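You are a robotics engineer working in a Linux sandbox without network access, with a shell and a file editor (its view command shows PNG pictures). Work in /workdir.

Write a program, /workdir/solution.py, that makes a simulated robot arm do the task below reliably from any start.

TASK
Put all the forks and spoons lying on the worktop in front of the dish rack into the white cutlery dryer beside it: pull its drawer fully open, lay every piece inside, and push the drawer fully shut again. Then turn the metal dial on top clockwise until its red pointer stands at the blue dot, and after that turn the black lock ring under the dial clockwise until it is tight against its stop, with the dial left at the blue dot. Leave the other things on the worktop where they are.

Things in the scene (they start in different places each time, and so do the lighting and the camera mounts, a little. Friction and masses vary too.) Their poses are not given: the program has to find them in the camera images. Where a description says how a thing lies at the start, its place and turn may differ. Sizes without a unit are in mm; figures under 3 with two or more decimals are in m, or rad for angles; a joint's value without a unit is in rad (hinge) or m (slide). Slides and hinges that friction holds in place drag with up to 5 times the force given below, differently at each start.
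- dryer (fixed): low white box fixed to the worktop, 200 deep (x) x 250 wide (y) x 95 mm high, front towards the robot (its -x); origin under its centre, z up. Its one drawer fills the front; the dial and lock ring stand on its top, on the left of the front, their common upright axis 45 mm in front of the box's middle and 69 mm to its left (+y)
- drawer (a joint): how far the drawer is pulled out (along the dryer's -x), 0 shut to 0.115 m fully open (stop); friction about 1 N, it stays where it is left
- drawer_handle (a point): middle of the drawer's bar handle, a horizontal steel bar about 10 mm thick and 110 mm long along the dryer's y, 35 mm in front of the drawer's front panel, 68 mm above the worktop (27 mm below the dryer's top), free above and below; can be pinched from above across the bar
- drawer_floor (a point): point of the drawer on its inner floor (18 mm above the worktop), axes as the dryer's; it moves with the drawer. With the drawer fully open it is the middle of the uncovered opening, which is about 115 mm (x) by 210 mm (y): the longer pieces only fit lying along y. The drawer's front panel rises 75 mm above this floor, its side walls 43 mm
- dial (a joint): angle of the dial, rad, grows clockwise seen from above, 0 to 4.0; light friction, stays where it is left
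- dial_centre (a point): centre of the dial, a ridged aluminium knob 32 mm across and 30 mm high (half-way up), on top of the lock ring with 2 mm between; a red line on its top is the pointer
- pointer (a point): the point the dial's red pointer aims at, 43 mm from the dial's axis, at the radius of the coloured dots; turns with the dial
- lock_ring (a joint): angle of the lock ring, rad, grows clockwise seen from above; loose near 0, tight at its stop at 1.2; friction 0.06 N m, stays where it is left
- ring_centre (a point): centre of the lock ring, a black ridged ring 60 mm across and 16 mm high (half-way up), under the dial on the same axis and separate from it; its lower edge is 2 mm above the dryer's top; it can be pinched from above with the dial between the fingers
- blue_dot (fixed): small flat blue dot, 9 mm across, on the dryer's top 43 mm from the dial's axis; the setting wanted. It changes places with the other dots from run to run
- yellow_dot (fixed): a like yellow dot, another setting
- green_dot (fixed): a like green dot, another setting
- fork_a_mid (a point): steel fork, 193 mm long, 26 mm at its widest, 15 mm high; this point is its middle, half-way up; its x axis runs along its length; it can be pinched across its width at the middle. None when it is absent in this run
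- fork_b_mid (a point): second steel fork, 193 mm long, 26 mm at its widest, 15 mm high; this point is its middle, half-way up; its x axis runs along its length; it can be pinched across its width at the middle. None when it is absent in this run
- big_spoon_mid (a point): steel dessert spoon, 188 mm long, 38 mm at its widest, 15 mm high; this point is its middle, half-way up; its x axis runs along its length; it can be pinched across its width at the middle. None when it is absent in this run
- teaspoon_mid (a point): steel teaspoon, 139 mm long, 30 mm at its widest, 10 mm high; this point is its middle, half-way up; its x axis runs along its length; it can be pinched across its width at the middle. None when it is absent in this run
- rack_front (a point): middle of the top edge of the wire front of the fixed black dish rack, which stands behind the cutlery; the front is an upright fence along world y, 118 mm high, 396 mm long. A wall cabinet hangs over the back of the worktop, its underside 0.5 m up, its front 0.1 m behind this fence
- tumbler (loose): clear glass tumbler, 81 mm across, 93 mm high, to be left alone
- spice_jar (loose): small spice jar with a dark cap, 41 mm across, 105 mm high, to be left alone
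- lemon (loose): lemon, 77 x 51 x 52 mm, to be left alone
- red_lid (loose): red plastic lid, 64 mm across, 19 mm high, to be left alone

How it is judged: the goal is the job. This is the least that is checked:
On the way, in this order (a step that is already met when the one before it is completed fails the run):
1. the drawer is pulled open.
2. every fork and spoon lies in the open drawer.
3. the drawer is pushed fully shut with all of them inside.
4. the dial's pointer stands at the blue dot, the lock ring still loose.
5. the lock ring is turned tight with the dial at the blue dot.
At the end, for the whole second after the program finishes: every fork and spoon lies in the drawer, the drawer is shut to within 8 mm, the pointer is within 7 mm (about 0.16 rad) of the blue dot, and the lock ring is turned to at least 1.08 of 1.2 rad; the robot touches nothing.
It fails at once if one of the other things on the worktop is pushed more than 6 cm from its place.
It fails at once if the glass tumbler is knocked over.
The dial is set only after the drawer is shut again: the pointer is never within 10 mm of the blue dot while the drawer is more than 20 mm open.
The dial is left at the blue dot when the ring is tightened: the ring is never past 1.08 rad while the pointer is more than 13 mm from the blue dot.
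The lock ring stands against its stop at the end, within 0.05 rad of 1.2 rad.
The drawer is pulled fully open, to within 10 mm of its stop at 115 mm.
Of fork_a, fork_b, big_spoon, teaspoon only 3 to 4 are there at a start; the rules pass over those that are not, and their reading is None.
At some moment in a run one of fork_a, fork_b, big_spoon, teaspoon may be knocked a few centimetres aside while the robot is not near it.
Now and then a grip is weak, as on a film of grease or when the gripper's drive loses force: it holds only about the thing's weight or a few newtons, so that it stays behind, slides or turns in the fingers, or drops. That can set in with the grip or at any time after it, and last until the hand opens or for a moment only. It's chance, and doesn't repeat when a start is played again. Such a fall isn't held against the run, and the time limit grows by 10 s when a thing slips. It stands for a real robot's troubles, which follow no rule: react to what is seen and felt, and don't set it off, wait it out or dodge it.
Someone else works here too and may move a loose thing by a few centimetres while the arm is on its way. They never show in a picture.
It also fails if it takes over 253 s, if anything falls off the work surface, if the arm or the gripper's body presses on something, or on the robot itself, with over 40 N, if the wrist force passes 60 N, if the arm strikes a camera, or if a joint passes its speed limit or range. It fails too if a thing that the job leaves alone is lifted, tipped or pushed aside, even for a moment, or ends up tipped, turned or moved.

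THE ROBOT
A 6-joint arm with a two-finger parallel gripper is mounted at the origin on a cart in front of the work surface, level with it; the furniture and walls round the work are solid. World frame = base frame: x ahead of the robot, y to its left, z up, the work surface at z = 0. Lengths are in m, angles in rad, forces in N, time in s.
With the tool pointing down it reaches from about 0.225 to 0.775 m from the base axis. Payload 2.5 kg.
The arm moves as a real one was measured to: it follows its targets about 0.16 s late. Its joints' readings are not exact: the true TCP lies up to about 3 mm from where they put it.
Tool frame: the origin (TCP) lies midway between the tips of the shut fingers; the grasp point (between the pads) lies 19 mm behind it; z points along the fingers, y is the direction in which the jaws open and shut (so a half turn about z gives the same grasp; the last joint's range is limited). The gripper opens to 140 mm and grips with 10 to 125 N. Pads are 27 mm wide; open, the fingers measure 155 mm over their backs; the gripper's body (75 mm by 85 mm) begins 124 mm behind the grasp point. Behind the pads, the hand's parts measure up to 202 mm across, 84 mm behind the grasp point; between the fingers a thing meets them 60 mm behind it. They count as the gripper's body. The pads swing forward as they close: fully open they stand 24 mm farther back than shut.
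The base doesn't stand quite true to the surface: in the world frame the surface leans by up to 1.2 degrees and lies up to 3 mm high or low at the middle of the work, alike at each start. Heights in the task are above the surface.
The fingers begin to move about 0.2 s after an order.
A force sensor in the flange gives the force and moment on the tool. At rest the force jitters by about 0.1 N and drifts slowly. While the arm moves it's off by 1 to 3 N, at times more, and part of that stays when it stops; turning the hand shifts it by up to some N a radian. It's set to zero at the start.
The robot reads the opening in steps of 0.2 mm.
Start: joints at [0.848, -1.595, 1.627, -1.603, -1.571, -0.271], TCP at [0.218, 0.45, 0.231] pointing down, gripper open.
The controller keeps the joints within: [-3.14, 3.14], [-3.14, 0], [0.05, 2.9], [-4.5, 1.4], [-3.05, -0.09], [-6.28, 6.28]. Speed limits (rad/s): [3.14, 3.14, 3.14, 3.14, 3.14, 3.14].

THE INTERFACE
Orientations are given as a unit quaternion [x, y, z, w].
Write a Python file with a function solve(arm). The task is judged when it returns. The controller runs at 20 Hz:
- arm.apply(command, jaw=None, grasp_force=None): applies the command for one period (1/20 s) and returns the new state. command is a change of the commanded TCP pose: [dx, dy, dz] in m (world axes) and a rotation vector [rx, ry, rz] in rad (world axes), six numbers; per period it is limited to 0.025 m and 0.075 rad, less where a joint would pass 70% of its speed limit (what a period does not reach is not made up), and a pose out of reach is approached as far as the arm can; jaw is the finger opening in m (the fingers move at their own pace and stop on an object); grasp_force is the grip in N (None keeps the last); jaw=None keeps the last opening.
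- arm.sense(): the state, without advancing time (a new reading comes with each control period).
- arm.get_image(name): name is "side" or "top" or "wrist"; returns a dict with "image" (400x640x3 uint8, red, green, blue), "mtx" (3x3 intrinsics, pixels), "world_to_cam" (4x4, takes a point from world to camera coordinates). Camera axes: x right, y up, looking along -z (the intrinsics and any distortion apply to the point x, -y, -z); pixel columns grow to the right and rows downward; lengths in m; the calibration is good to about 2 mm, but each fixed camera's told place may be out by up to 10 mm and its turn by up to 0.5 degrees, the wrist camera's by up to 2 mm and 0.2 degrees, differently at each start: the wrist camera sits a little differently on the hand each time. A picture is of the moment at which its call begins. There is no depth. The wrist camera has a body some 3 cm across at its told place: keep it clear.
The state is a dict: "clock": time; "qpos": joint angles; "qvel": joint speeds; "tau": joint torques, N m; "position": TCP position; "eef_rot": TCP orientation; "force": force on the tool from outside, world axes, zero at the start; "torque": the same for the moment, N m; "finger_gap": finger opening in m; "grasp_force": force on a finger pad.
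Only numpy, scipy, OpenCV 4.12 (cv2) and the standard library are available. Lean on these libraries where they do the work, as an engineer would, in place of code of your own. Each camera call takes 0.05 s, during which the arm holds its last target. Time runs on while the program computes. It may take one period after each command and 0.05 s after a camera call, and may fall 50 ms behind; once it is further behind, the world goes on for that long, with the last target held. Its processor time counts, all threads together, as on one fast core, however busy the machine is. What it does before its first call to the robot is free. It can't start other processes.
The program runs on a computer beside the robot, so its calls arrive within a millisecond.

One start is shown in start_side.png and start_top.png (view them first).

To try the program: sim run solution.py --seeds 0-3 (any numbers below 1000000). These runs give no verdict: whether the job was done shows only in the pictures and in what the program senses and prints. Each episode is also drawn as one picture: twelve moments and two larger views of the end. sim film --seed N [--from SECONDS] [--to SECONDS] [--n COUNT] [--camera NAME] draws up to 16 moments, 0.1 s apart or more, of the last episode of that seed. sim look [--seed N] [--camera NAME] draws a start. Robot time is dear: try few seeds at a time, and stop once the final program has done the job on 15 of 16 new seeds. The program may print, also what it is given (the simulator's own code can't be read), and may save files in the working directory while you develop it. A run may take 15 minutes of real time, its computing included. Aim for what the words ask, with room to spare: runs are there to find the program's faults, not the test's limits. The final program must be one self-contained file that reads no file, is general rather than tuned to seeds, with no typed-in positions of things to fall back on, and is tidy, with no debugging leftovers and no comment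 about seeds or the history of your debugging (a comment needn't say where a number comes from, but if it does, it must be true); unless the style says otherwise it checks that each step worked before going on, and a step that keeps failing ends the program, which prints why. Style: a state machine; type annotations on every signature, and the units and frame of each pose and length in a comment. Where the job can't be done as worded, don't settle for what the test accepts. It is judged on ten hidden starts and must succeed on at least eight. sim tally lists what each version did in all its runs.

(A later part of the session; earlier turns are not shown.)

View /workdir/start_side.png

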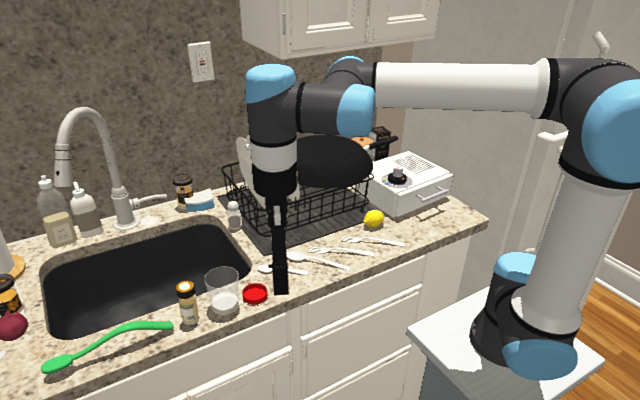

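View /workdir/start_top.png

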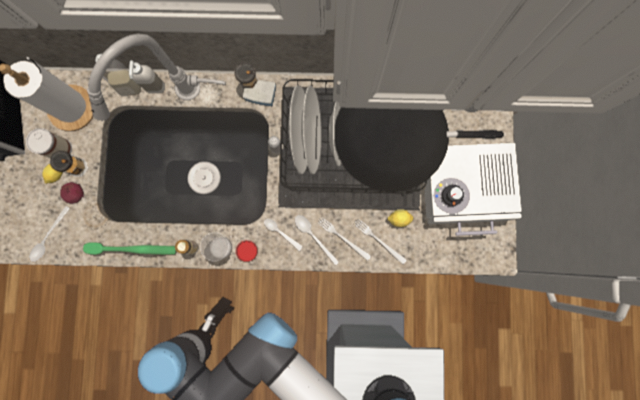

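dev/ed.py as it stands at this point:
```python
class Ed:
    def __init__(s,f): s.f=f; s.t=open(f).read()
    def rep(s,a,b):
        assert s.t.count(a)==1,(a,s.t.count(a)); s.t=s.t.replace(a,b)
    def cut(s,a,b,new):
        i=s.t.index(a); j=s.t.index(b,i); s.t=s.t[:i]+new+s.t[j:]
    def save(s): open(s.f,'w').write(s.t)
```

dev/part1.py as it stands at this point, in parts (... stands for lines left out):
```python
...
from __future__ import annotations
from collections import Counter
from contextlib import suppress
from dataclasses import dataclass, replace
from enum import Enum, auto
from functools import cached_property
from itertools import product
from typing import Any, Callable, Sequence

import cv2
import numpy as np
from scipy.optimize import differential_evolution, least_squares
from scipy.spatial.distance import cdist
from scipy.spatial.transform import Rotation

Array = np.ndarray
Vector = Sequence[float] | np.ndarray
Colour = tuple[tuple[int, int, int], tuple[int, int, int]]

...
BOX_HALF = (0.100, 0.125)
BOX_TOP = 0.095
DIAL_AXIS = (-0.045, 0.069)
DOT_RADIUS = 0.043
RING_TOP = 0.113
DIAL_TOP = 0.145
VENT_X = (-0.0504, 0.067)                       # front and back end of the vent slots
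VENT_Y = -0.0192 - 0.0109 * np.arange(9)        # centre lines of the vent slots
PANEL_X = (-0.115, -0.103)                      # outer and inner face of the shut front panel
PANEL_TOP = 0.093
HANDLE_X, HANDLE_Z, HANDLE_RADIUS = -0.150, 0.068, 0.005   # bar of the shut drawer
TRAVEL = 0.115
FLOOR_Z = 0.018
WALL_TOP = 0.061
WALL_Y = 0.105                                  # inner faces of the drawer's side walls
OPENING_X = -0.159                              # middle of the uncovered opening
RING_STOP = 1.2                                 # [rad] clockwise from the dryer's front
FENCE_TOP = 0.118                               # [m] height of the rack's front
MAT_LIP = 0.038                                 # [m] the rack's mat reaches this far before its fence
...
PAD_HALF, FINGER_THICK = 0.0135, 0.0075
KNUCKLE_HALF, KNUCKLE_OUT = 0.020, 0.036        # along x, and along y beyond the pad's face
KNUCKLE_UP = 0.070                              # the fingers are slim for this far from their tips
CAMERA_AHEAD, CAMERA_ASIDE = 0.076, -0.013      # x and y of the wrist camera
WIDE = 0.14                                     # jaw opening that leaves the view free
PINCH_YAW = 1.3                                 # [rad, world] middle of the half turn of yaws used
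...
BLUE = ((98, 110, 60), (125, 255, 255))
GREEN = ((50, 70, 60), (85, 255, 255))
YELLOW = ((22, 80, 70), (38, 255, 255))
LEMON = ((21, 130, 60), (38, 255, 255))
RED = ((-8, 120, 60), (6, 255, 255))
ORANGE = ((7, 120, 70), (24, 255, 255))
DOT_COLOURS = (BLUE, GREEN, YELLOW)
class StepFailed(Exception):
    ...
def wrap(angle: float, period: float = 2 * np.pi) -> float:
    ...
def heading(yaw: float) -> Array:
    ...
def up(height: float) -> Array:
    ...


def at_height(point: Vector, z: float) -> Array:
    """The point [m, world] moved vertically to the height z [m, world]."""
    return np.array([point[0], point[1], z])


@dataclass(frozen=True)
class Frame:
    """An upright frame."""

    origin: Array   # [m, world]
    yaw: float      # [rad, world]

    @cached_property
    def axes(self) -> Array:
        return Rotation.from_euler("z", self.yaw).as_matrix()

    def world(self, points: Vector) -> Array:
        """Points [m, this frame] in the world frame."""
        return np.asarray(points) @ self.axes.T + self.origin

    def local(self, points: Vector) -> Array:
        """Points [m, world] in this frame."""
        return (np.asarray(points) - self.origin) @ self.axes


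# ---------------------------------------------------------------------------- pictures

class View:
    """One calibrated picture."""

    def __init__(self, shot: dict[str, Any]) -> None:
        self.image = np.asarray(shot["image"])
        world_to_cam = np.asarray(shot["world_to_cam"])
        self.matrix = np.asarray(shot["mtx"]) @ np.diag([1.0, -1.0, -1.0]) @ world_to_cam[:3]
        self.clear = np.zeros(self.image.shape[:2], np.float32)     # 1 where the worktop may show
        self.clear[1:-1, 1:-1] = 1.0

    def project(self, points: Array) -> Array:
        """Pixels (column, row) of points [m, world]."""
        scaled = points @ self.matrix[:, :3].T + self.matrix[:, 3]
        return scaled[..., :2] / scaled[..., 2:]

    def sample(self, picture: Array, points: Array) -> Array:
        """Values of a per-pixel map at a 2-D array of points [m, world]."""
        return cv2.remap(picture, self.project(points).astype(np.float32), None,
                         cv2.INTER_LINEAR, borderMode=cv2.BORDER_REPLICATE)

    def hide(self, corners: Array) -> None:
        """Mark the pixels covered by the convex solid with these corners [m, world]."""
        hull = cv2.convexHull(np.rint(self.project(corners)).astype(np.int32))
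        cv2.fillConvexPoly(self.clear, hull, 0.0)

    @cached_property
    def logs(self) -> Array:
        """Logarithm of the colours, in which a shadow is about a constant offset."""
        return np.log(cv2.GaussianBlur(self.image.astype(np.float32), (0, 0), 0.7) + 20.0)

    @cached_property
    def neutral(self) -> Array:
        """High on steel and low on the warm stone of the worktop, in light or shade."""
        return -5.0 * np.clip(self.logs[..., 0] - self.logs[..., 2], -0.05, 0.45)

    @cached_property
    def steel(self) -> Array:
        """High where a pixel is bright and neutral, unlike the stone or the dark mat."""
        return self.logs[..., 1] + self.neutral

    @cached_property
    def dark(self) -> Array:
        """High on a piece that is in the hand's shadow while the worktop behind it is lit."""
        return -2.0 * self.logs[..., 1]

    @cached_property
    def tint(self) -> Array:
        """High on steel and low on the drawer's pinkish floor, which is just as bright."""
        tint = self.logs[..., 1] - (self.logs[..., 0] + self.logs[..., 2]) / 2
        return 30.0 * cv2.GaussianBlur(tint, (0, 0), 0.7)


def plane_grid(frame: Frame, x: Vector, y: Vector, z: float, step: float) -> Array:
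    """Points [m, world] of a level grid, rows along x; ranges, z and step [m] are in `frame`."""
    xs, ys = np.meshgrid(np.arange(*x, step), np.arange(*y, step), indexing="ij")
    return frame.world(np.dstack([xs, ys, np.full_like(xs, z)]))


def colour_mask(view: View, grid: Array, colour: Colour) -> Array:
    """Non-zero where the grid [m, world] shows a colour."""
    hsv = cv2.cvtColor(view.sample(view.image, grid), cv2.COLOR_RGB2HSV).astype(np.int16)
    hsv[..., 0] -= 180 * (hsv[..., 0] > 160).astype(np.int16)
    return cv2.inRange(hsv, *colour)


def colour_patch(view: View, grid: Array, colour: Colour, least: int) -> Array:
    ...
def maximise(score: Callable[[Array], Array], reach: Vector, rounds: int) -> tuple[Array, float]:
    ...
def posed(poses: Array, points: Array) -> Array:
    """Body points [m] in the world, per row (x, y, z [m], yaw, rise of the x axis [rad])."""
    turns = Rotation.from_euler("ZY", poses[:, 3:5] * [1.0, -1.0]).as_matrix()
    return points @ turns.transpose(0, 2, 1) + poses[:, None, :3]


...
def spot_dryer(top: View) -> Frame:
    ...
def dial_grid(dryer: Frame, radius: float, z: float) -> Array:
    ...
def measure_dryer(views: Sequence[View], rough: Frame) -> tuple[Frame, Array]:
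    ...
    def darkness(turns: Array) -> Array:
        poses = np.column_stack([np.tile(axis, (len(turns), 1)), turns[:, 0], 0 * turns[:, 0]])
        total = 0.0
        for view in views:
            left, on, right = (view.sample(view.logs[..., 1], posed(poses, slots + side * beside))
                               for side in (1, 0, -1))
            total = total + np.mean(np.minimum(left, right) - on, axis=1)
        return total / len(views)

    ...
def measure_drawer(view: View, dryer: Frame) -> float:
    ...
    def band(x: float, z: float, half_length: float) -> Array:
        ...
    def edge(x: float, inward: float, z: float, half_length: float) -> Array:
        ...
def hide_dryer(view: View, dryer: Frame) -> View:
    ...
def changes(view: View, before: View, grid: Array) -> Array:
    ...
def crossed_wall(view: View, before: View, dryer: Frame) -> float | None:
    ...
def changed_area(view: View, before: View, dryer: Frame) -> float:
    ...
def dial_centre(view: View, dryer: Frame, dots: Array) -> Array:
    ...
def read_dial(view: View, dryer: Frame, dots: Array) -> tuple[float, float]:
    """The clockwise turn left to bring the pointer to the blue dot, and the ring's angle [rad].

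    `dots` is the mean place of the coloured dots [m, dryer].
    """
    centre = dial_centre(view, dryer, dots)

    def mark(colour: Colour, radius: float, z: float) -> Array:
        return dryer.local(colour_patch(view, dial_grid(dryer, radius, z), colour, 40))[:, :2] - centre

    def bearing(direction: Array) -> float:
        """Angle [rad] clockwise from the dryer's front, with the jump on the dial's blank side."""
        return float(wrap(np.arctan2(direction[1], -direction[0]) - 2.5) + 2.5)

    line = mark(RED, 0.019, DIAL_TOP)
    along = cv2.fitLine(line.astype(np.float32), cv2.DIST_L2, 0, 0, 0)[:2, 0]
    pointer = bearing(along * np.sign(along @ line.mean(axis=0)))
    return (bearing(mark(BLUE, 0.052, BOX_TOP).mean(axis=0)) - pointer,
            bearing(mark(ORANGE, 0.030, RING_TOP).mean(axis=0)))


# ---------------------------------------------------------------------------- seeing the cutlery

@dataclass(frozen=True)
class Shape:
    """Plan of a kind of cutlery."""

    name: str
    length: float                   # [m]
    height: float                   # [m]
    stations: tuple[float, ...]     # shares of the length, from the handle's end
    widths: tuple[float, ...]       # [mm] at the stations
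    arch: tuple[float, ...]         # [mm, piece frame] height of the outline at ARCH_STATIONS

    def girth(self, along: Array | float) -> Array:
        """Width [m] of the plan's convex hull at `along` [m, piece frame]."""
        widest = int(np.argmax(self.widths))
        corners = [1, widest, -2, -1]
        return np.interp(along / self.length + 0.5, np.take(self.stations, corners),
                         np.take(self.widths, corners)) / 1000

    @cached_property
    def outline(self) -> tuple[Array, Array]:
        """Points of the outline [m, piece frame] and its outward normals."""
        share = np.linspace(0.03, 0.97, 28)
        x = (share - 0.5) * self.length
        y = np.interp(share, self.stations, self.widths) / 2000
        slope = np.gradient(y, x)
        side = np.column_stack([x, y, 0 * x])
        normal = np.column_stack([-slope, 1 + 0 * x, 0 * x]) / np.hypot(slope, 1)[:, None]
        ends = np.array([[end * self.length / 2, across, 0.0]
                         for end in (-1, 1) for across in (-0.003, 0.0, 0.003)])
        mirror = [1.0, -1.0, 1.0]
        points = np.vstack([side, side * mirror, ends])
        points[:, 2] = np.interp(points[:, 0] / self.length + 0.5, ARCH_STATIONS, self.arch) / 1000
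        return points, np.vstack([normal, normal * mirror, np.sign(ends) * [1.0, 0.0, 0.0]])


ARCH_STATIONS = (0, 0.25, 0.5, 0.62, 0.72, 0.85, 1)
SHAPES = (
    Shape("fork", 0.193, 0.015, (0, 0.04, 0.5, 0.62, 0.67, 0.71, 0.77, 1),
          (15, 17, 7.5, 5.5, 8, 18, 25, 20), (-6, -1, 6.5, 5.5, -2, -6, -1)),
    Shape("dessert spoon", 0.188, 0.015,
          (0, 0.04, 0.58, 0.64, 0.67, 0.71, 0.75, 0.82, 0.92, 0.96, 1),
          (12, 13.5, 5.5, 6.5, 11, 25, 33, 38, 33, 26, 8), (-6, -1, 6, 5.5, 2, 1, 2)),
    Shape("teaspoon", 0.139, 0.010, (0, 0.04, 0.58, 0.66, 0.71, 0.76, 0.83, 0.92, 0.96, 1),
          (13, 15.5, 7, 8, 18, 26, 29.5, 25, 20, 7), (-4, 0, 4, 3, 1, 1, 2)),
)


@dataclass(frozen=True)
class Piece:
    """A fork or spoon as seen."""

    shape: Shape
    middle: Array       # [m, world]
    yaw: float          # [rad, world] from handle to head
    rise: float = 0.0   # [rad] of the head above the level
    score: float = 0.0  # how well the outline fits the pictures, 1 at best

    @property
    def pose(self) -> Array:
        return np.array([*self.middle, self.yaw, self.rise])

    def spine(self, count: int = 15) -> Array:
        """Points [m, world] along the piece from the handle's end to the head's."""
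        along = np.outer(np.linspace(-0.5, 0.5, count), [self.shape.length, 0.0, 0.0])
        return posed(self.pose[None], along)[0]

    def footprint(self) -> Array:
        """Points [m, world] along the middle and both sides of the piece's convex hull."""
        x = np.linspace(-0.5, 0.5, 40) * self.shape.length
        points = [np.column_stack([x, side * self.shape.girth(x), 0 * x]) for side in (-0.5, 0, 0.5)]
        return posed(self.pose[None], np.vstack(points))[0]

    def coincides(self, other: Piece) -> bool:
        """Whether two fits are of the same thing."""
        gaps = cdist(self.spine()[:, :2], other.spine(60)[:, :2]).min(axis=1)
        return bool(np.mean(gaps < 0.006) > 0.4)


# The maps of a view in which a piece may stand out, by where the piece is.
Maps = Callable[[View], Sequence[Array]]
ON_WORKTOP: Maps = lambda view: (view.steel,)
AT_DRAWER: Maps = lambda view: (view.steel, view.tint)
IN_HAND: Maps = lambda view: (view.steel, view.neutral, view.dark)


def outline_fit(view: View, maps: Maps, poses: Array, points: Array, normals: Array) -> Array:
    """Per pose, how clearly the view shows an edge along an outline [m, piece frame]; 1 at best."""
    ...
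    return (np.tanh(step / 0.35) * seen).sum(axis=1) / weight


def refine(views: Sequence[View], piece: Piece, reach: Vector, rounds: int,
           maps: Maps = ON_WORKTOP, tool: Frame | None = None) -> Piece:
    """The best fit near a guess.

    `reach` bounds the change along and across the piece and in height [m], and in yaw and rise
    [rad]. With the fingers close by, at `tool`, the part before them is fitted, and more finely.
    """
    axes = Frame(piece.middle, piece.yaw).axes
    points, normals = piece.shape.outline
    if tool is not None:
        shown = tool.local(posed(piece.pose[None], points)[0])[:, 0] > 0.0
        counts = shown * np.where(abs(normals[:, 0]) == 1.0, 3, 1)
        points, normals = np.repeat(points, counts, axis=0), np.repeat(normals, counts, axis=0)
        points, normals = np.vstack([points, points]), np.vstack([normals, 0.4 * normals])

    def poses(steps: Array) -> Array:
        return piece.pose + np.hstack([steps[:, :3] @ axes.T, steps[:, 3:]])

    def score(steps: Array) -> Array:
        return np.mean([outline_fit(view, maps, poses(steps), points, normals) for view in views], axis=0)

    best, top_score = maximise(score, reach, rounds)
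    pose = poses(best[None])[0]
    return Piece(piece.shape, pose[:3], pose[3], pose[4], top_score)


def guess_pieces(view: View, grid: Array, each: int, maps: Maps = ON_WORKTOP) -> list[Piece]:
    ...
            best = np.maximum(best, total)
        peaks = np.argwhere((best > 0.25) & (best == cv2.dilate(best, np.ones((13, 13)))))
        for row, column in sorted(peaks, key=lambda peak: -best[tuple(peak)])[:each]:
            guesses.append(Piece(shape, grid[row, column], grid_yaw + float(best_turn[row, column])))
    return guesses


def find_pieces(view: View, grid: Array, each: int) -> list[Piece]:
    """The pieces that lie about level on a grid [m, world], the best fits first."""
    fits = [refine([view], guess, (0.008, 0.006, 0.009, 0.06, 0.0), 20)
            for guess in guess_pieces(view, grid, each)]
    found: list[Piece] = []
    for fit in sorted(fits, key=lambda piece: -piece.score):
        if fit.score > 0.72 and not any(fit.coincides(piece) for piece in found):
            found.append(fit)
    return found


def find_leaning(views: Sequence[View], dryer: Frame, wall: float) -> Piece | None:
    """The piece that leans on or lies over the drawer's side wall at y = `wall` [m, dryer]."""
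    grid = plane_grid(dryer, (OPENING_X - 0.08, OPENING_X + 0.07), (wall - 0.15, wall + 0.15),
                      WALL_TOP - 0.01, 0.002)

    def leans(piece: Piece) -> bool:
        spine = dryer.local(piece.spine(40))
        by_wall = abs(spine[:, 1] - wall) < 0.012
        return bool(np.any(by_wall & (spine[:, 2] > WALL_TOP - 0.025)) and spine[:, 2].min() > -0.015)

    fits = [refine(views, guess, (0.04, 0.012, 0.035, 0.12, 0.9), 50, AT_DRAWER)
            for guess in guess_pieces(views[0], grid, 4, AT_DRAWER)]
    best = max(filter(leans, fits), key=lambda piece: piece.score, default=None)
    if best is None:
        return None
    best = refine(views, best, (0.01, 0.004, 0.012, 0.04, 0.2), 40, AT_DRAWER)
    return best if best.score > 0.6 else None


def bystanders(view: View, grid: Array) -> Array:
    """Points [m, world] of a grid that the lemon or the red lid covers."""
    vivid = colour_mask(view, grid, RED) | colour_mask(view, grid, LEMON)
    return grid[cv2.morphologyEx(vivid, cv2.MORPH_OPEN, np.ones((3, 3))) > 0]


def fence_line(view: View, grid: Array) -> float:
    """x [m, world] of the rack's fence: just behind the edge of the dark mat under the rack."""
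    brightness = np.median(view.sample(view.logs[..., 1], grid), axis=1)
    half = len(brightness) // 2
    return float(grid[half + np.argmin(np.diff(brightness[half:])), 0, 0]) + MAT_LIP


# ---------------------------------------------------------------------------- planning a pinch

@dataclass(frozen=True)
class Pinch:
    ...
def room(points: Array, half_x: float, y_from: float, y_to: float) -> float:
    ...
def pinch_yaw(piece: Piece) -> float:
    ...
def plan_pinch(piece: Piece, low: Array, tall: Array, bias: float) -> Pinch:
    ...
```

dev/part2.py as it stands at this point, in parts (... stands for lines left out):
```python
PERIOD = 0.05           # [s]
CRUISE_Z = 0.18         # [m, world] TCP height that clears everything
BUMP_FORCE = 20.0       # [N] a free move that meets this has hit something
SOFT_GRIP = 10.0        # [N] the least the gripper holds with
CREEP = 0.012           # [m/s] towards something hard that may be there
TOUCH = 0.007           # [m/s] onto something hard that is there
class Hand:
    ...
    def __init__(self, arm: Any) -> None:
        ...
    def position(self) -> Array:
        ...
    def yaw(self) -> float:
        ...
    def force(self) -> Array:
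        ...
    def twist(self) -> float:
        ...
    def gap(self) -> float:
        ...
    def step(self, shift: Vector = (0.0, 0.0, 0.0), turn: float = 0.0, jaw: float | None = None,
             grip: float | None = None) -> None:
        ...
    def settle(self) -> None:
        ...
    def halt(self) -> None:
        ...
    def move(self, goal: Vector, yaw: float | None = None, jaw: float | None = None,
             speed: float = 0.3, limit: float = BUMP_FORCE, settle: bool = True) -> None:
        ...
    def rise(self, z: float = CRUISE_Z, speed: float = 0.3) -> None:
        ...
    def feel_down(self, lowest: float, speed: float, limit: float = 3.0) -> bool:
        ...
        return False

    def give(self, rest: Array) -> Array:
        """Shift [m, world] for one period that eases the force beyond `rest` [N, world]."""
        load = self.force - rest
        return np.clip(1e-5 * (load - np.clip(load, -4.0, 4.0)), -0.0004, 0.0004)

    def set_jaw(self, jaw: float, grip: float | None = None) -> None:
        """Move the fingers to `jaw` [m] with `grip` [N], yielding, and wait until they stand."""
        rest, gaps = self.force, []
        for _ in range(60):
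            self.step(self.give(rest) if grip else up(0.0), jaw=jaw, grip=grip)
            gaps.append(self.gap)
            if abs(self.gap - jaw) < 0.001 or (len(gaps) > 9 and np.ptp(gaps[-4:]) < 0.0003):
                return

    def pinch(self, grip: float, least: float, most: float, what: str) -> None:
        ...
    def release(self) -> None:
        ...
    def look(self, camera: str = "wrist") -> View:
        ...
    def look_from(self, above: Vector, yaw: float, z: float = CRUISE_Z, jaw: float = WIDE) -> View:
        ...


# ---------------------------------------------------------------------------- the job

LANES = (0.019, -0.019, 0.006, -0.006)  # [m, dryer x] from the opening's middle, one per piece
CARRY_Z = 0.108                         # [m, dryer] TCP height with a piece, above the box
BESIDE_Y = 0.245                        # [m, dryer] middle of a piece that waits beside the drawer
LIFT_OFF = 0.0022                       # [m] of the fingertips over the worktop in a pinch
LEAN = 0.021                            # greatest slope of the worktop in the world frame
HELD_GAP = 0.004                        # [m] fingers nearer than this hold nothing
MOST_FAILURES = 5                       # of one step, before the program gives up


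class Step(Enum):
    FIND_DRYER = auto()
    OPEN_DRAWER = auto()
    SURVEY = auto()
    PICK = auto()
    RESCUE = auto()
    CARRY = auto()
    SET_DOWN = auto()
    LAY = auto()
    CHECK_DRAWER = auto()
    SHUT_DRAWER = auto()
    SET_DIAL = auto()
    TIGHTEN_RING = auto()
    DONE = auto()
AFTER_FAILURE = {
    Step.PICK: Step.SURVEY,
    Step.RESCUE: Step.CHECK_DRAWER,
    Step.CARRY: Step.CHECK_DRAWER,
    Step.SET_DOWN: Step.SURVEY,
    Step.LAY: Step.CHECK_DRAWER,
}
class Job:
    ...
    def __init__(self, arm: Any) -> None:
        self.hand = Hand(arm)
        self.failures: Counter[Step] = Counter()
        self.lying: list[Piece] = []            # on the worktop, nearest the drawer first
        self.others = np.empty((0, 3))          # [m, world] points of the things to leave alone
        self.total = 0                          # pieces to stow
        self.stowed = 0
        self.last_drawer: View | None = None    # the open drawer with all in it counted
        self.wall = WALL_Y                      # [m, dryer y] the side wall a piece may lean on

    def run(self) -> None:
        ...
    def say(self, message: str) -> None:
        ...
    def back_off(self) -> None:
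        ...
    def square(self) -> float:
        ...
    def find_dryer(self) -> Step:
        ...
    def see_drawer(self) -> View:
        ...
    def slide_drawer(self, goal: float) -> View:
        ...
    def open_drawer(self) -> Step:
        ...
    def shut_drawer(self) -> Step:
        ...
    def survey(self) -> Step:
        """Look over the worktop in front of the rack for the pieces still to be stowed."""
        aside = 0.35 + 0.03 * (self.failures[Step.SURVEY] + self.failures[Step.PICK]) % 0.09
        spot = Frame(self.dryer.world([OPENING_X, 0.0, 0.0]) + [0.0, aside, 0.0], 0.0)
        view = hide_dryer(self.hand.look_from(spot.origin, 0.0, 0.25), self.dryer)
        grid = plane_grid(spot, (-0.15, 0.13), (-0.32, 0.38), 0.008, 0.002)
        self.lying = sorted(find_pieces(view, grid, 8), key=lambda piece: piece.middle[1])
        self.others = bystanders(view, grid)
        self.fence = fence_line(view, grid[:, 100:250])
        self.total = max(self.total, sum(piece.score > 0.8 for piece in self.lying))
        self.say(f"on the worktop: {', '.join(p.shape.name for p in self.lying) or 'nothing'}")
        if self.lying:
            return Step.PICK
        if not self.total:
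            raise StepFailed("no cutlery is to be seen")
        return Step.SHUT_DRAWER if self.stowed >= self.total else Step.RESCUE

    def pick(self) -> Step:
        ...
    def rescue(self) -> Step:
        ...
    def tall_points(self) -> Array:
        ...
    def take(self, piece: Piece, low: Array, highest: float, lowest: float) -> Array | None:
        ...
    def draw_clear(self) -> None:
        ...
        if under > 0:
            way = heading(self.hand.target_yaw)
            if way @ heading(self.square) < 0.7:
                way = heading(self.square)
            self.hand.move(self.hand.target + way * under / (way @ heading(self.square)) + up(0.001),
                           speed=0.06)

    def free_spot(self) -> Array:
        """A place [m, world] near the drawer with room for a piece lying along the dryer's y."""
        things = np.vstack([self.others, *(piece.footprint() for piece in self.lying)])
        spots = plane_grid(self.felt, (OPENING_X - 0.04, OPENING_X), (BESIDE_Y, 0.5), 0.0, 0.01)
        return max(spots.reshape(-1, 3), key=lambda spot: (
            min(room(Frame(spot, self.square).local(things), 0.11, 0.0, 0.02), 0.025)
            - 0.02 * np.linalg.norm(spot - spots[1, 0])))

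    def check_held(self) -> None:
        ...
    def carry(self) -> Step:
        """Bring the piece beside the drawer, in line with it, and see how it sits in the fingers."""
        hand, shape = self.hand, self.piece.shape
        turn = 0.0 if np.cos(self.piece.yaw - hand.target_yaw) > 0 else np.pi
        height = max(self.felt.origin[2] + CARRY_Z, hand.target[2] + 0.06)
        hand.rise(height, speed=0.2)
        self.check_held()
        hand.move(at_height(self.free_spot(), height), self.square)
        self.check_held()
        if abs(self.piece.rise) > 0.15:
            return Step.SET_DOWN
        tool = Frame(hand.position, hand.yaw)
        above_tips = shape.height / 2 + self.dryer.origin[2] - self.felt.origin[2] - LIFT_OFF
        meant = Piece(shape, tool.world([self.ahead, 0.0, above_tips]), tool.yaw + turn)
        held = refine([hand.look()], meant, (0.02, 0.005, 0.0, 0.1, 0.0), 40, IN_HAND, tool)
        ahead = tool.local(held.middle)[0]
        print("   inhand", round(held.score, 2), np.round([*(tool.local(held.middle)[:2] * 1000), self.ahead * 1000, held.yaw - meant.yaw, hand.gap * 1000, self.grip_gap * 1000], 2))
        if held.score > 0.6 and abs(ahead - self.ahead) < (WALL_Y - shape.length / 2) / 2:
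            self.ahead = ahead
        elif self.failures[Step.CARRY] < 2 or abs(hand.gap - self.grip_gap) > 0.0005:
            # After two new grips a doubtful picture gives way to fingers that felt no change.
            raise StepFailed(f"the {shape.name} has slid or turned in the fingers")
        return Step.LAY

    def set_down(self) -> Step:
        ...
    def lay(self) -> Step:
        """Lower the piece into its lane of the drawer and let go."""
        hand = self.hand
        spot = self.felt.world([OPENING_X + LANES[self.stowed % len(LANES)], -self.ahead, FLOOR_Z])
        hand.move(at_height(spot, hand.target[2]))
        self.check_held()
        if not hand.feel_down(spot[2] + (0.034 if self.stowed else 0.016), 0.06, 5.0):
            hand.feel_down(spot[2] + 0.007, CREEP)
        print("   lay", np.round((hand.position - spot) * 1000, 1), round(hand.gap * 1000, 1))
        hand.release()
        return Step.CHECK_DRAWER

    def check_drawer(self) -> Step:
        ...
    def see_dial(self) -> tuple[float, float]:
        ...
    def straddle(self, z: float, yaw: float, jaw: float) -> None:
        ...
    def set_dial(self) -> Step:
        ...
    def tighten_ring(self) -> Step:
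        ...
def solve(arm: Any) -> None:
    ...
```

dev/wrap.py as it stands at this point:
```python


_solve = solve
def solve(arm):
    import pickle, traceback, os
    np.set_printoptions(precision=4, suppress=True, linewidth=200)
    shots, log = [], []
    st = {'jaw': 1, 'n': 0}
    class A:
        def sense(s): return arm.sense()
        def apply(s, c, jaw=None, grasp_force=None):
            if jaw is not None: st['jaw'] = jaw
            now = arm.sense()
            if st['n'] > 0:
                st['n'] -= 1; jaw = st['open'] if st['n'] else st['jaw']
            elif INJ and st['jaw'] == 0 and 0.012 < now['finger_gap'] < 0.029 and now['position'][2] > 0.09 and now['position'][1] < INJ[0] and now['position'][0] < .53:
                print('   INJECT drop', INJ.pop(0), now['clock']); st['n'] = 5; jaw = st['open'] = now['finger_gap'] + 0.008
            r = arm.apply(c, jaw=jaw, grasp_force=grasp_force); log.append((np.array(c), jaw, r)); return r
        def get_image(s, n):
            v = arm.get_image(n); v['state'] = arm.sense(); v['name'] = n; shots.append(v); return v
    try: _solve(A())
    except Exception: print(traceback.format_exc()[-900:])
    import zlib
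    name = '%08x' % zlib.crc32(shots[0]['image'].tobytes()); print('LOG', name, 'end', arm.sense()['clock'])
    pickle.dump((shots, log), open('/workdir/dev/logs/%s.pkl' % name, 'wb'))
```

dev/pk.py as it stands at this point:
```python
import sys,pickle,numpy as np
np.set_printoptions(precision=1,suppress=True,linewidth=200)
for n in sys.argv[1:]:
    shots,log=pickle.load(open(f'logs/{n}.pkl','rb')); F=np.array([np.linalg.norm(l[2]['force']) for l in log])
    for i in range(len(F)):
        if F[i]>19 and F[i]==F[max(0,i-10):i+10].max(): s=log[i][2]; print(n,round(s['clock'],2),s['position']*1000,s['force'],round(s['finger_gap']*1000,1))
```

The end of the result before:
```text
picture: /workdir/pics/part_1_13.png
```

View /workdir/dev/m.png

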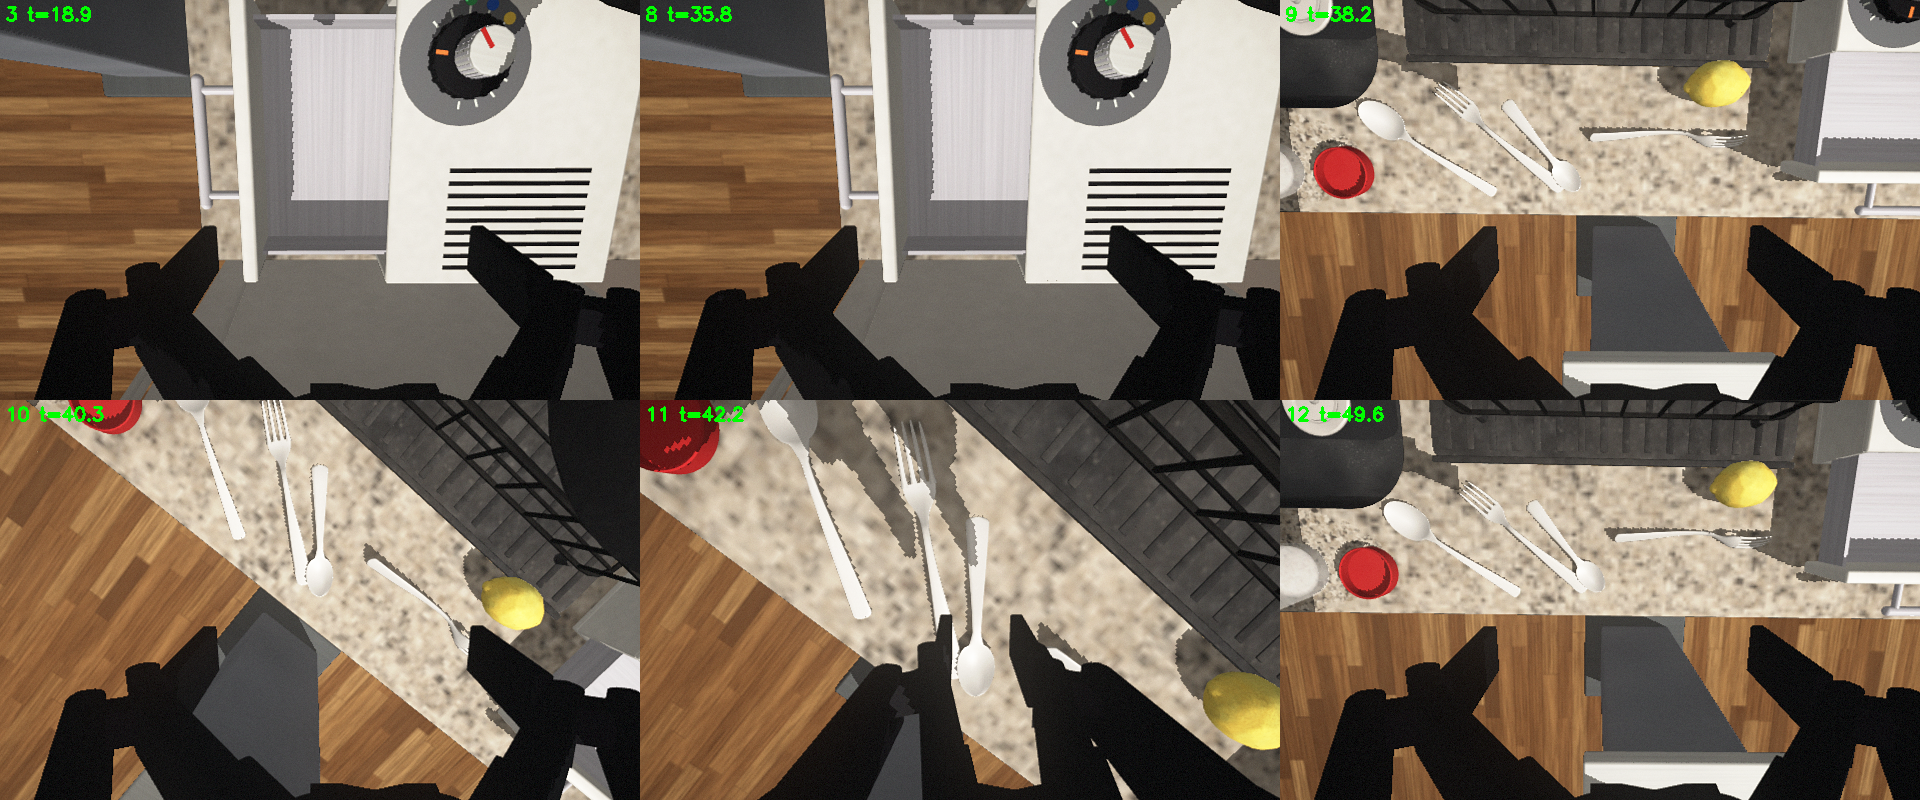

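```bash
cd /workdir/dev; python3 - <<'E'
from ed import Ed
e=Ed('part1.py')
e.rep("from scipy.spatial.distance","from scipy.spatial import KDTree\nfrom scipy.spatial.distance")
e.rep('''(x, y, z [m], yaw, rise of the x axis [rad])."""
    turns = Rotation.from_euler("ZY", poses[:, 3:5] * [1.0, -1.0]).as_matrix()''','''(x, y, z [m], yaw, rise of the x axis, roll [rad])."""
    turns = Rotation.from_euler("ZYX", poses[:, 3:] * [1.0, -1.0, 1.0]).as_matrix()''')
e.rep("turns[:, 0], 0 * turns[:, 0]])","turns, np.zeros((len(turns), 2))])")
e.rep("    score: float = 0.0  #","    roll: float = 0.0   # [rad] about its length; a dropped piece may lie on its side or back\n    score: float = 0.0  #")
e.rep("self.yaw, self.rise])","self.yaw, self.rise, self.roll])")
e.rep("pose[:3], pose[3], pose[4], top_score)","pose[:3], *pose[3:], top_score)")
e.rep('''and in yaw and rise
    [rad]. With the fingers close by, at `tool`, the part before them is fitted, and more finely.''','''and in yaw, rise and
    roll [rad]. With the fingers close by, at `tool`, the part before them is fitted, more finely.''')
e.cut('def find_pieces','def find_leaning','''def distinct(fits: Sequence[Piece]) -> list[Piece]:
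    """The best fit of each thing, the best first."""
    kept: list[Piece] = []
    for fit in sorted(fits, key=lambda piece: -piece.score):
        if not any(fit.coincides(piece) for piece in kept):
            kept.append(fit)
    return kept


def find_pieces(view: View, grid: Array, each: int) -> list[Piece]:
    """The pieces that lie on a level grid [m, world], the best fits first."""
    fits = [refine([view], guess, (0.008, 0.006, 0.009, 0.06, 0.0, 0.0), 20)
            for guess in guess_pieces(view, grid, each)]
    sure = [fit for fit in fits if fit.score > 0.86]
    poor = [fit for fit in fits if fit.score > 0.45 and not any(map(fit.coincides, sure))]
    for fit in sorted(poor, key=lambda piece: -piece.score)[:6]:
        rolled = refine([view], fit, (0.02, 0.01, 0.009, 0.1, 0.12, np.pi), 60)
        if rolled.score > max(fit.score + 0.05, 0.78):
            fits.append(rolled)
    return distinct([fit for fit in fits if fit.score > 0.72])


''')
e.rep("(0.04, 0.012, 0.035, 0.12, 0.9), 50,","(0.04, 0.012, 0.035, 0.12, 0.9, 0.0), 50,")
e.rep("(0.01, 0.004, 0.012, 0.04, 0.2), 40,","(0.012, 0.006, 0.012, 0.06, 0.2, np.pi), 80,")
e.cut('def bystanders','def fence_line','''def bystanders(view: View, grid: Array) -> Array:
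    """Points [m, world] over a grid on the worktop that the lemon or the red lid covers."""
    points = []
    for colour, widest in ((LEMON, 0.022), (RED, 0.015)):
        level = grid + up(widest)
        patch = cv2.morphologyEx(colour_mask(view, level, colour), cv2.MORPH_OPEN, np.ones((3, 3)))
        points.append(level[patch > 0])
    return np.vstack(points)


''')
e.t=e.t[:e.t.index('@dataclass(frozen=True)\nclass Pinch')]+'''@dataclass(frozen=True)
class Around:
    """What is round a piece, as points [m, world] of which only x and y count."""

    low: Array      # other pieces and the drawer's wall: the fingers must not land on them
    spared: Array   # things to leave alone: nothing may touch them
    tall: Array     # fixed things that reach up to the knuckles


@dataclass(frozen=True)
class Pinch:
    """Where and how to bring the fingers down at a piece."""

    tool: Frame         # TCP over the piece's axis, at the piece's height
    ahead: float        # [m, tool x] of the piece's middle
    jaw: float          # [m] opening on the way down
    low_room: float     # [m] to spare between the fingers and low things
    high_room: float    # [m] to spare between the hand and the spared or tall things

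    @property
    def clear(self) -> bool:
        return min(self.low_room, self.high_room) >= 0.0


def room(points: Array, half_x: float, y_from: float, y_to: float) -> float:
    """Distance [m] of the nearest point [m, tool frame] to a mirrored pair of rectangles."""
    dx = abs(points[:, 0]) - half_x
    dy = abs(abs(points[:, 1]) - (y_from + y_to) / 2) - (y_to - y_from) / 2
    return float(np.min(np.maximum(dx, dy), initial=1.0))


def pinch_yaw(piece: Piece) -> float:
    """The tool's yaw [rad, world] that puts the jaws across a piece."""
    return wrap(piece.yaw - PINCH_YAW, np.pi) + PINCH_YAW


def pinch_at(piece: Piece, along: float, jaw: float, around: Around) -> Pinch:
    """The fingers, `jaw` [m] apart, at `along` [m, piece x]."""
    tool = Frame(posed(piece.pose[None], np.array([[along, 0.0, 0.0]]))[0, 0], pinch_yaw(piece))
    fingers = (PAD_HALF, jaw / 2, jaw / 2 + FINGER_THICK)
    knuckles = (KNUCKLE_HALF, 0.0, jaw / 2 + KNUCKLE_OUT)
    return Pinch(tool, tool.local(piece.middle)[0], jaw, room(tool.local(around.low), *fingers) - 0.001,
                 min(room(tool.local(around.spared), *fingers) - 0.004,
                     room(tool.local(around.tall), *knuckles) - 0.003))


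def plan_pinch(piece: Piece, around: Around, bias: float = 0.0) -> Pinch:
    """The clear pinch nearest to `bias` [m, piece x], or else the least obstructed one."""
    rated = []
    for along, slack in product(np.arange(-0.3, 0.37, 0.03) * piece.shape.length, (0.010, 0.004)):
        girth = piece.shape.girth(along + np.linspace(-PAD_HALF, PAD_HALF, 5)).max()
        pinch = pinch_at(piece, along, girth + slack + 0.006 * abs(np.sin(piece.roll)), around)
        merit = (min(pinch.low_room, 0.003) + min(pinch.high_room, 0.005)
                 - 0.1 * abs(along - bias) + 0.3 * slack)
        rated.append((pinch.clear, merit, pinch))
    return max(rated, key=lambda entry: entry[:2])[2]


def clearance(points: Array, things: Array) -> float:
    """Least level distance [m] between two sets of points [m, world]."""
    return float(KDTree(things[:, :2]).query(points[:, :2])[0].min()) if len(things) else 1.0


def plan_slide(piece: Piece, pinch: Pinch, around: Around, good: Callable[[Piece], bool]) -> Array | None:
    """The shortest slide [m, world] of a piece, hand and all, to where it is `good`.

    On the way neither comes nearer than is safe, or than it was, to spared or tall things.
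    """
    along = -pinch.ahead * np.sign(np.cos(piece.yaw - pinch.tool.yaw))
    piece_room = min(clearance(piece.footprint(), around.spared), 0.005) - 0.0005
    hand_room = min(pinch.high_room, 0.0) - 0.0005
    ways = [heading(piece.yaw + turn) for turn in np.linspace(0, 2 * np.pi, 16, endpoint=False)]
    for distance in np.arange(0.0, 0.1, 0.005):
        for way in list(ways):
            moved = replace(piece, middle=piece.middle + distance * way)
            if (clearance(moved.footprint(), around.spared) < piece_room
                    or pinch_at(moved, along, pinch.jaw, around).high_room < hand_room):
                ways = [other for other in ways if other is not way]
            elif good(moved):
                return distance * way
    return None
'''
e.save()

e=Ed('part2.py')
e.cut('    def pick(','    def free_spot','''    def around(self, piece: Piece, pieces: Sequence[Piece], spared: Array) -> Around:
        """What is round a piece, given the pieces and the spared points [m, world] that were seen."""
        def patch(frame: Frame, x: Vector, y: Vector) -> Array:
            return plane_grid(frame, x, y, 0.0, 0.004).reshape(-1, 3)

        front = np.subtract(PANEL_X, TRAVEL)
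        wall = patch(self.dryer, (front[1], -BOX_HALF[0]), (WALL_Y - 0.04, WALL_Y + 0.014))
        return Around(
            np.vstack([wall, *(other.footprint() for other in pieces if not other.coincides(piece))]),
            spared,
            np.vstack([patch(self.dryer, front + (0.0, 0.002), (-0.122, 0.123)),
                       patch(self.dryer, (-BOX_HALF[0], -0.07), (-0.123, 0.126)),
                       patch(Frame(np.array([self.fence, self.dryer.origin[1], 0.0]), 0.0),
                             (0.0, 0.02), (0.15, 0.58))]))

    def pick(self) -> Step:
        """Choose a piece, find it again from above, for it may have been moved, and take it."""
        self.lying.sort(key=lambda piece: (
            not plan_pinch(piece, self.around(piece, self.lying, self.spared)).clear, piece.middle[1]))
        tries = self.failures[Step.PICK]
        piece = self.lying.pop(tries // 2 % len(self.lying))
        for _ in range(3):
            known, yaw = piece, pinch_yaw(piece)
            view = self.hand.look_from(known.middle + 0.025 * heading(yaw), yaw, CRUISE_Z + 0.01)
            grid = plane_grid(Frame(known.middle, yaw), (-0.17, 0.15), (-0.11, 0.11), 0.0, 0.002)
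            found = find_pieces(hide_dryer(view, self.dryer), grid, 4)
            if not found:
                raise StepFailed(f"the {known.shape.name} is no longer where it was")
            piece = min(found, key=lambda fit: np.linalg.norm(fit.middle - known.middle))
            if np.linalg.norm(piece.middle - known.middle) < 0.025:
                break
        self.lying = [other for other in self.lying if not other.coincides(piece)]
        around = self.around(piece, found + self.lying, bystanders(view, grid))
        pinch = plan_pinch(piece, around, BIASES[(tries + self.failures[Step.CARRY]) % len(BIASES)])
        doubt = 0.002 + LEAN * np.linalg.norm((piece.middle - self.ground)[:2])
        highest, lowest = self.ground[2] + doubt, self.ground[2] - doubt - 0.002
        if not pinch.clear:
            self.drag_free(piece, around, highest)
            raise StepFailed(f"the {piece.shape.name} had no room for the fingers and was drawn aside")
        if self.come_down(piece, pinch, highest, lowest):
            if self.hand.position[2] > highest + 0.002:
                raise StepFailed(f"a finger landed on something at the {piece.shape.name}")
            self.ground = self.hand.position
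        self.take(pinch)
        self.draw_clear(piece, pinch, around)
        return Step.CARRY

    def rescue(self) -> Step:
        """Take a piece that has fallen onto a side wall of the drawer."""
        tries = self.failures[Step.RESCUE]
        aside = self.wall + 0.02 + 0.015 * tries
        views = [self.hand.look_from(self.dryer.world([OPENING_X + x, aside, 0.0]), self.square, 0.22)
                 for x in (0.0, -0.06, 0.05)]
        piece = find_leaning(views, self.dryer, self.wall)
        if piece is None:
            raise StepFailed("no piece is to be found at the drawer's wall")
        self.say(f"a {piece.shape.name} leans on the drawer's wall")
        print("   lean", np.round(self.dryer.local(piece.middle), 3), np.round(piece.pose[3:], 2), round(piece.score, 2))
        around = replace(self.around(piece, [], self.spared), low=np.empty((0, 3)))
        pinch = plan_pinch(piece, around, BIASES[tries % len(BIASES)])
        if not pinch.clear:
            raise StepFailed(f"there is no room for the hand at the {piece.shape.name}")
        z = pinch.tool.origin[2] + self.felt.origin[2] - self.dryer.origin[2]
        self.come_down(piece, pinch, z + 0.012, z - 0.014)
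        self.take(pinch)
        self.wall = WALL_Y
        return Step.CARRY

    def come_down(self, piece: Piece, pinch: Pinch, highest: float, lowest: float) -> bool:
        """Lower the fingers at a piece to a support between two heights [m, world]; True if felt."""
        hand = self.hand
        hover = highest + 0.062
        hand.move(at_height(pinch.tool.origin, max(self.felt.origin[2] + CARRY_Z, hover + 0.02)),
                  pinch.tool.yaw, pinch.jaw, settle=False)
        hand.set_jaw(pinch.jaw)
        hand.move(at_height(pinch.tool.origin, hover), speed=0.2)

        # Seen from this near, the error in the camera's aim hardly counts.
        near = refine([hand.look()], piece, (0.004, 0.009, 0.0, 0.05, 0.0, 0.0), 30,
                      AT_DRAWER if abs(piece.rise) > LEVEL else ON_WORKTOP, pinch.tool)
        print("   near", near.shape.name, round(near.score, 2), np.round(Frame(piece.middle, pinch.tool.yaw).local(near.middle) * 1000, 1), np.round(near.pose[3:], 2), "pinch", np.round(np.array([pinch.ahead, pinch.jaw, pinch.low_room, pinch.high_room]) * 1000, 1))
        if near.score < 0.5:
            raise StepFailed(f"the {piece.shape.name} is not between the fingers")
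        self.piece, self.ahead = near, pinch.ahead
        spot = pinch.tool.origin + near.middle - piece.middle
        hand.move(at_height(spot, hover), settle=False)
        if pinch.high_room > 0.005:
            hand.move(at_height(spot, highest + (0.016 if pinch.low_room > 0.003 else 0.026)), speed=0.15)
        hand.settle()
        return hand.feel_down(highest, CREEP) or hand.feel_down(lowest, TOUCH)

    def take(self, pinch: Pinch) -> None:
        """Close the fingers on the piece, just off whatever they came down on."""
        hand = self.hand
        print("   touch", hand.position)
        hand.move(hand.target + up(LIFT_OFF))
        hand.pinch(30.0, HELD_GAP, pinch.jaw, self.piece.shape.name)
        self.grip_gap = hand.gap

    def drag_free(self, piece: Piece, around: Around, ground: float) -> None:
        """Press on a hemmed-in piece with shut fingers and draw it to where it can be pinched.

        `ground` [m, world] is the highest that the worktop can be there.
        """
        hand = self.hand
        press = max((pinch_at(piece, share * piece.shape.length, 0.0, around) for share in (0.05, 0.0, -0.1, 0.15)),
                    key=lambda pinch: min(pinch.high_room, 0.002))
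        slide = plan_slide(piece, press, around, lambda moved: (
            pinch_at(moved, 0.0, moved.shape.girth(PAD_HALF) + 0.010, around).clear
            and clearance(moved.footprint(), np.vstack([around.low, around.spared])) > 0.012))
        if slide is None or not press.high_room >= 0.0:
            raise StepFailed(f"there is no way to get at the {piece.shape.name}")
        self.come_down(piece, replace(press, low_room=0.0), ground + piece.shape.height, ground - 0.008)
        hand.drag(slide)

    def draw_clear(self, piece: Piece, pinch: Pinch, around: Around) -> None:
        """Slide the piece in hand out from under the drawer or the lemon, so that it lifts freely."""
        def is_free(moved: Piece) -> bool:
            x, y, _ = self.dryer.local(moved.footprint()).T
            under_drawer = (x > PANEL_X[0] - TRAVEL - 0.012) & (y < BOX_HALF[1] + 0.008)
            return not under_drawer.any() and clearance(moved.footprint(), around.spared) > 0.005

        slide = plan_slide(piece, replace(pinch, jaw=self.hand.gap), around, is_free)
        if slide is None:
            raise StepFailed(f"the {piece.shape.name} cannot be drawn out into the open")
        if slide.any():
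            self.hand.move(self.hand.target + slide + up(0.001), speed=0.06)

''')
e.t=e.t.replace("self.others","self.spared")
e.rep("self.lying = sorted(find_pieces(view, grid, 8), key=lambda piece: piece.middle[1])","self.lying = find_pieces(view, grid, 8)")
e.rep("# on the worktop, nearest the drawer first","# on the worktop")
e.rep("LIFT_OFF = 0.0022 ","BIASES = (0.0, -0.015, 0.012)           # [m, piece x] places to pinch in one try after another\nLEVEL = 0.15                            # [rad] a piece that rises less than this lies level\nLIFT_OFF = 0.0020 ")
e.rep('''        if abs(self.piece.rise) > 0.15:
            return Step.SET_DOWN
''','''        if abs(self.piece.rise) > LEVEL or self.ahead + shape.length / 2 > SIGHT_AHEAD:
            return Step.SET_DOWN
''')
e.rep("tool.yaw + turn)\n","tool.yaw + turn)\n        roll = np.pi if self.piece.roll else 0.0\n")
e.rep("(0.02, 0.005, 0.0, 0.1, 0.0), 40,","(0.02, 0.005, 0.0, 0.1, 0.0, roll), 50,")
e.rep("    def set_jaw(",'''    def drag(self, shift: Array, press: float = 6.0) -> None:
        """Slide by `shift` [m, world] while pressing down with about `press` [N]."""
        count = int(np.linalg.norm(shift) / CREEP / PERIOD) + 1
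        for index in range(-8, count):
            sink = np.clip(6e-6 * (press - self.force[2]), -0.0003, 0.0001)
            self.step(shift / count * (index >= 0) - up(sink))

    def set_jaw(''')
e.rep('''        print("   lay",''','''        self.check_held()
        print("   lay",''')
e.save()
e=Ed('part1.py')
e.rep("WIDE = ","SIGHT_AHEAD = 0.126                             # x up to which it sees a piece in the fingers\nWIDE = ")
e.save()
e=Ed('wrap.py')
e.rep("elif INJ and","elif INJ and now['clock'] > st.get('t', 0) + 5 and"); e.rep("st['n'] = 5;","st['n'] = 7; st['t'] = now['clock'];"); e.rep("+ 0.008","+ 0.012")
e.save()
E
cat > t6.py <<'E'
from part1 import *
import pickle,time
np.set_printoptions(precision=3,suppress=True,linewidth=160)
for n,ix in (('84eccd5c',(4,9,12,16,10)),('9052dde7',(4,18-1)),('725fb431',(4,)),('f447620b',(4,18)),('a33b9173',(4,8))):
  shots,log=pickle.load(open(f'logs/{n}.pkl','rb'))
  d,dots=measure_dryer([View(shots[1]),View(shots[2])],spot_dryer(View(shots[0])))
  for i in ix:
    t=time.time(); v=hide_dryer(View(shots[i]),d); g=plane_grid(Frame(d.world([OPENING_X,0,0])+[0,.35,0],0), (-0.15, 0.13), (-0.32, 0.38), 0.008, 0.002)
    P=find_pieces(v,g,8); print(n,i,shots[i]['state']['position'],round(time.time()-t,2))
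    for p in P: print('    ',p.shape.name,p.pose,round(p.score,2))
E
python3 t6.py
```

```text
84eccd5c 4 [0.428 0.098 0.25 ] 0.95
     dessert spoon [0.454 0.322 0.009 0.949 0.    0.   ] 0.98
     fork [0.44  0.026 0.002 4.342 0.    0.   ] 0.94
     teaspoon [0.458 0.182 0.003 3.826 0.    0.   ] 0.91
     fork [0.468 0.232 0.008 0.844 0.    0.   ] 0.89
84eccd5c 9 [0.428 0.098 0.25 ] 1.19
     dessert spoon [0.454 0.321 0.01  0.947 0.    0.   ] 0.98
     teaspoon [0.458 0.182 0.003 3.827 0.    0.   ] 0.92
     fork [0.468 0.232 0.008 0.844 0.    0.   ] 0.88
84eccd5c 12 [0.428 0.128 0.25 ] 1.18
     dessert spoon [0.453 0.321 0.012 0.949 0.    0.   ] 0.98
     teaspoon [0.458 0.182 0.003 3.829 0.    0.   ] 0.9
     fork [0.467 0.232 0.009 0.849 0.    0.   ] 0.88
     dessert spoon [ 0.473  0.029  0.018  4.685  0.01  -2.52 ] 0.79
84eccd5c 16 [0.426 0.14  0.19 ] 1.22
     dessert spoon [0.453 0.321 0.01  0.949 0.    0.   ] 0.93
     teaspoon [0.457 0.181 0.001 3.832 0.    0.   ] 0.93
     fork [0.467 0.232 0.013 0.854 0.    0.   ] 0.9
84eccd5c 10 [0.427 0.14  0.19 ] 1.19
     teaspoon [0.457 0.181 0.002 3.826 0.    0.   ] 0.94
     dessert spoon [0.453 0.321 0.013 0.951 0.    0.   ] 0.93
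     fork [0.467 0.231 0.014 0.854 0.    0.   ] 0.9
9052dde7 4 [0.423 0.1   0.25 ] 1.19
     teaspoon [0.448 0.13  0.003 4.07  0.    0.   ] 0.99
     dessert spoon [0.501 0.235 0.007 0.737 0.    0.   ] 0.98
     fork [ 0.46  -0.062 -0.006  1.477  0.     0.   ] 0.93
9052dde7 17 [0.423 0.1   0.25 ] 1.26
725fb431 4 [0.415 0.112 0.25 ] 1.21
     teaspoon [0.47  0.327 0.009 0.812 0.    0.   ] 0.96
     fork [ 0.432  0.122 -0.002  1.081  0.     0.   ] 0.95
     fork [0.48  0.047 0.002 4.236 0.    0.   ] 0.95
f447620b 4 [0.393 0.11  0.25 ] 1.14
     dessert spoon [0.455 0.141 0.004 0.592 0.    0.   ] 0.98
     fork [0.473 0.326 0.003 0.625 0.    0.   ] 0.96
     teaspoon [ 0.432 -0.077  0.009  5.236  0.     0.   ] 0.94
f447620b 18 [0.393 0.11  0.25 ] 1.19
a33b9173 4 [0.397 0.119 0.25 ] 1.23
     teaspoon [0.478 0.144 0.002 4.927 0.    0.   ] 0.99
     dessert spoon [0.478 0.32  0.01  0.717 0.    0.   ] 0.98
     fork [ 0.477  0.057 -0.001  5.034  0.     0.   ] 0.94
a33b9173 8 [0.397 0.119 0.25 ] 1.2
     teaspoon [0.478 0.145 0.005 4.974 0.    0.   ] 0.99
     dessert spoon [0.478 0.32  0.01  0.717 0.    0.   ] 0.98
     fork [0.459 0.028 0.003 4.69  0.    0.   ] 0.95
```

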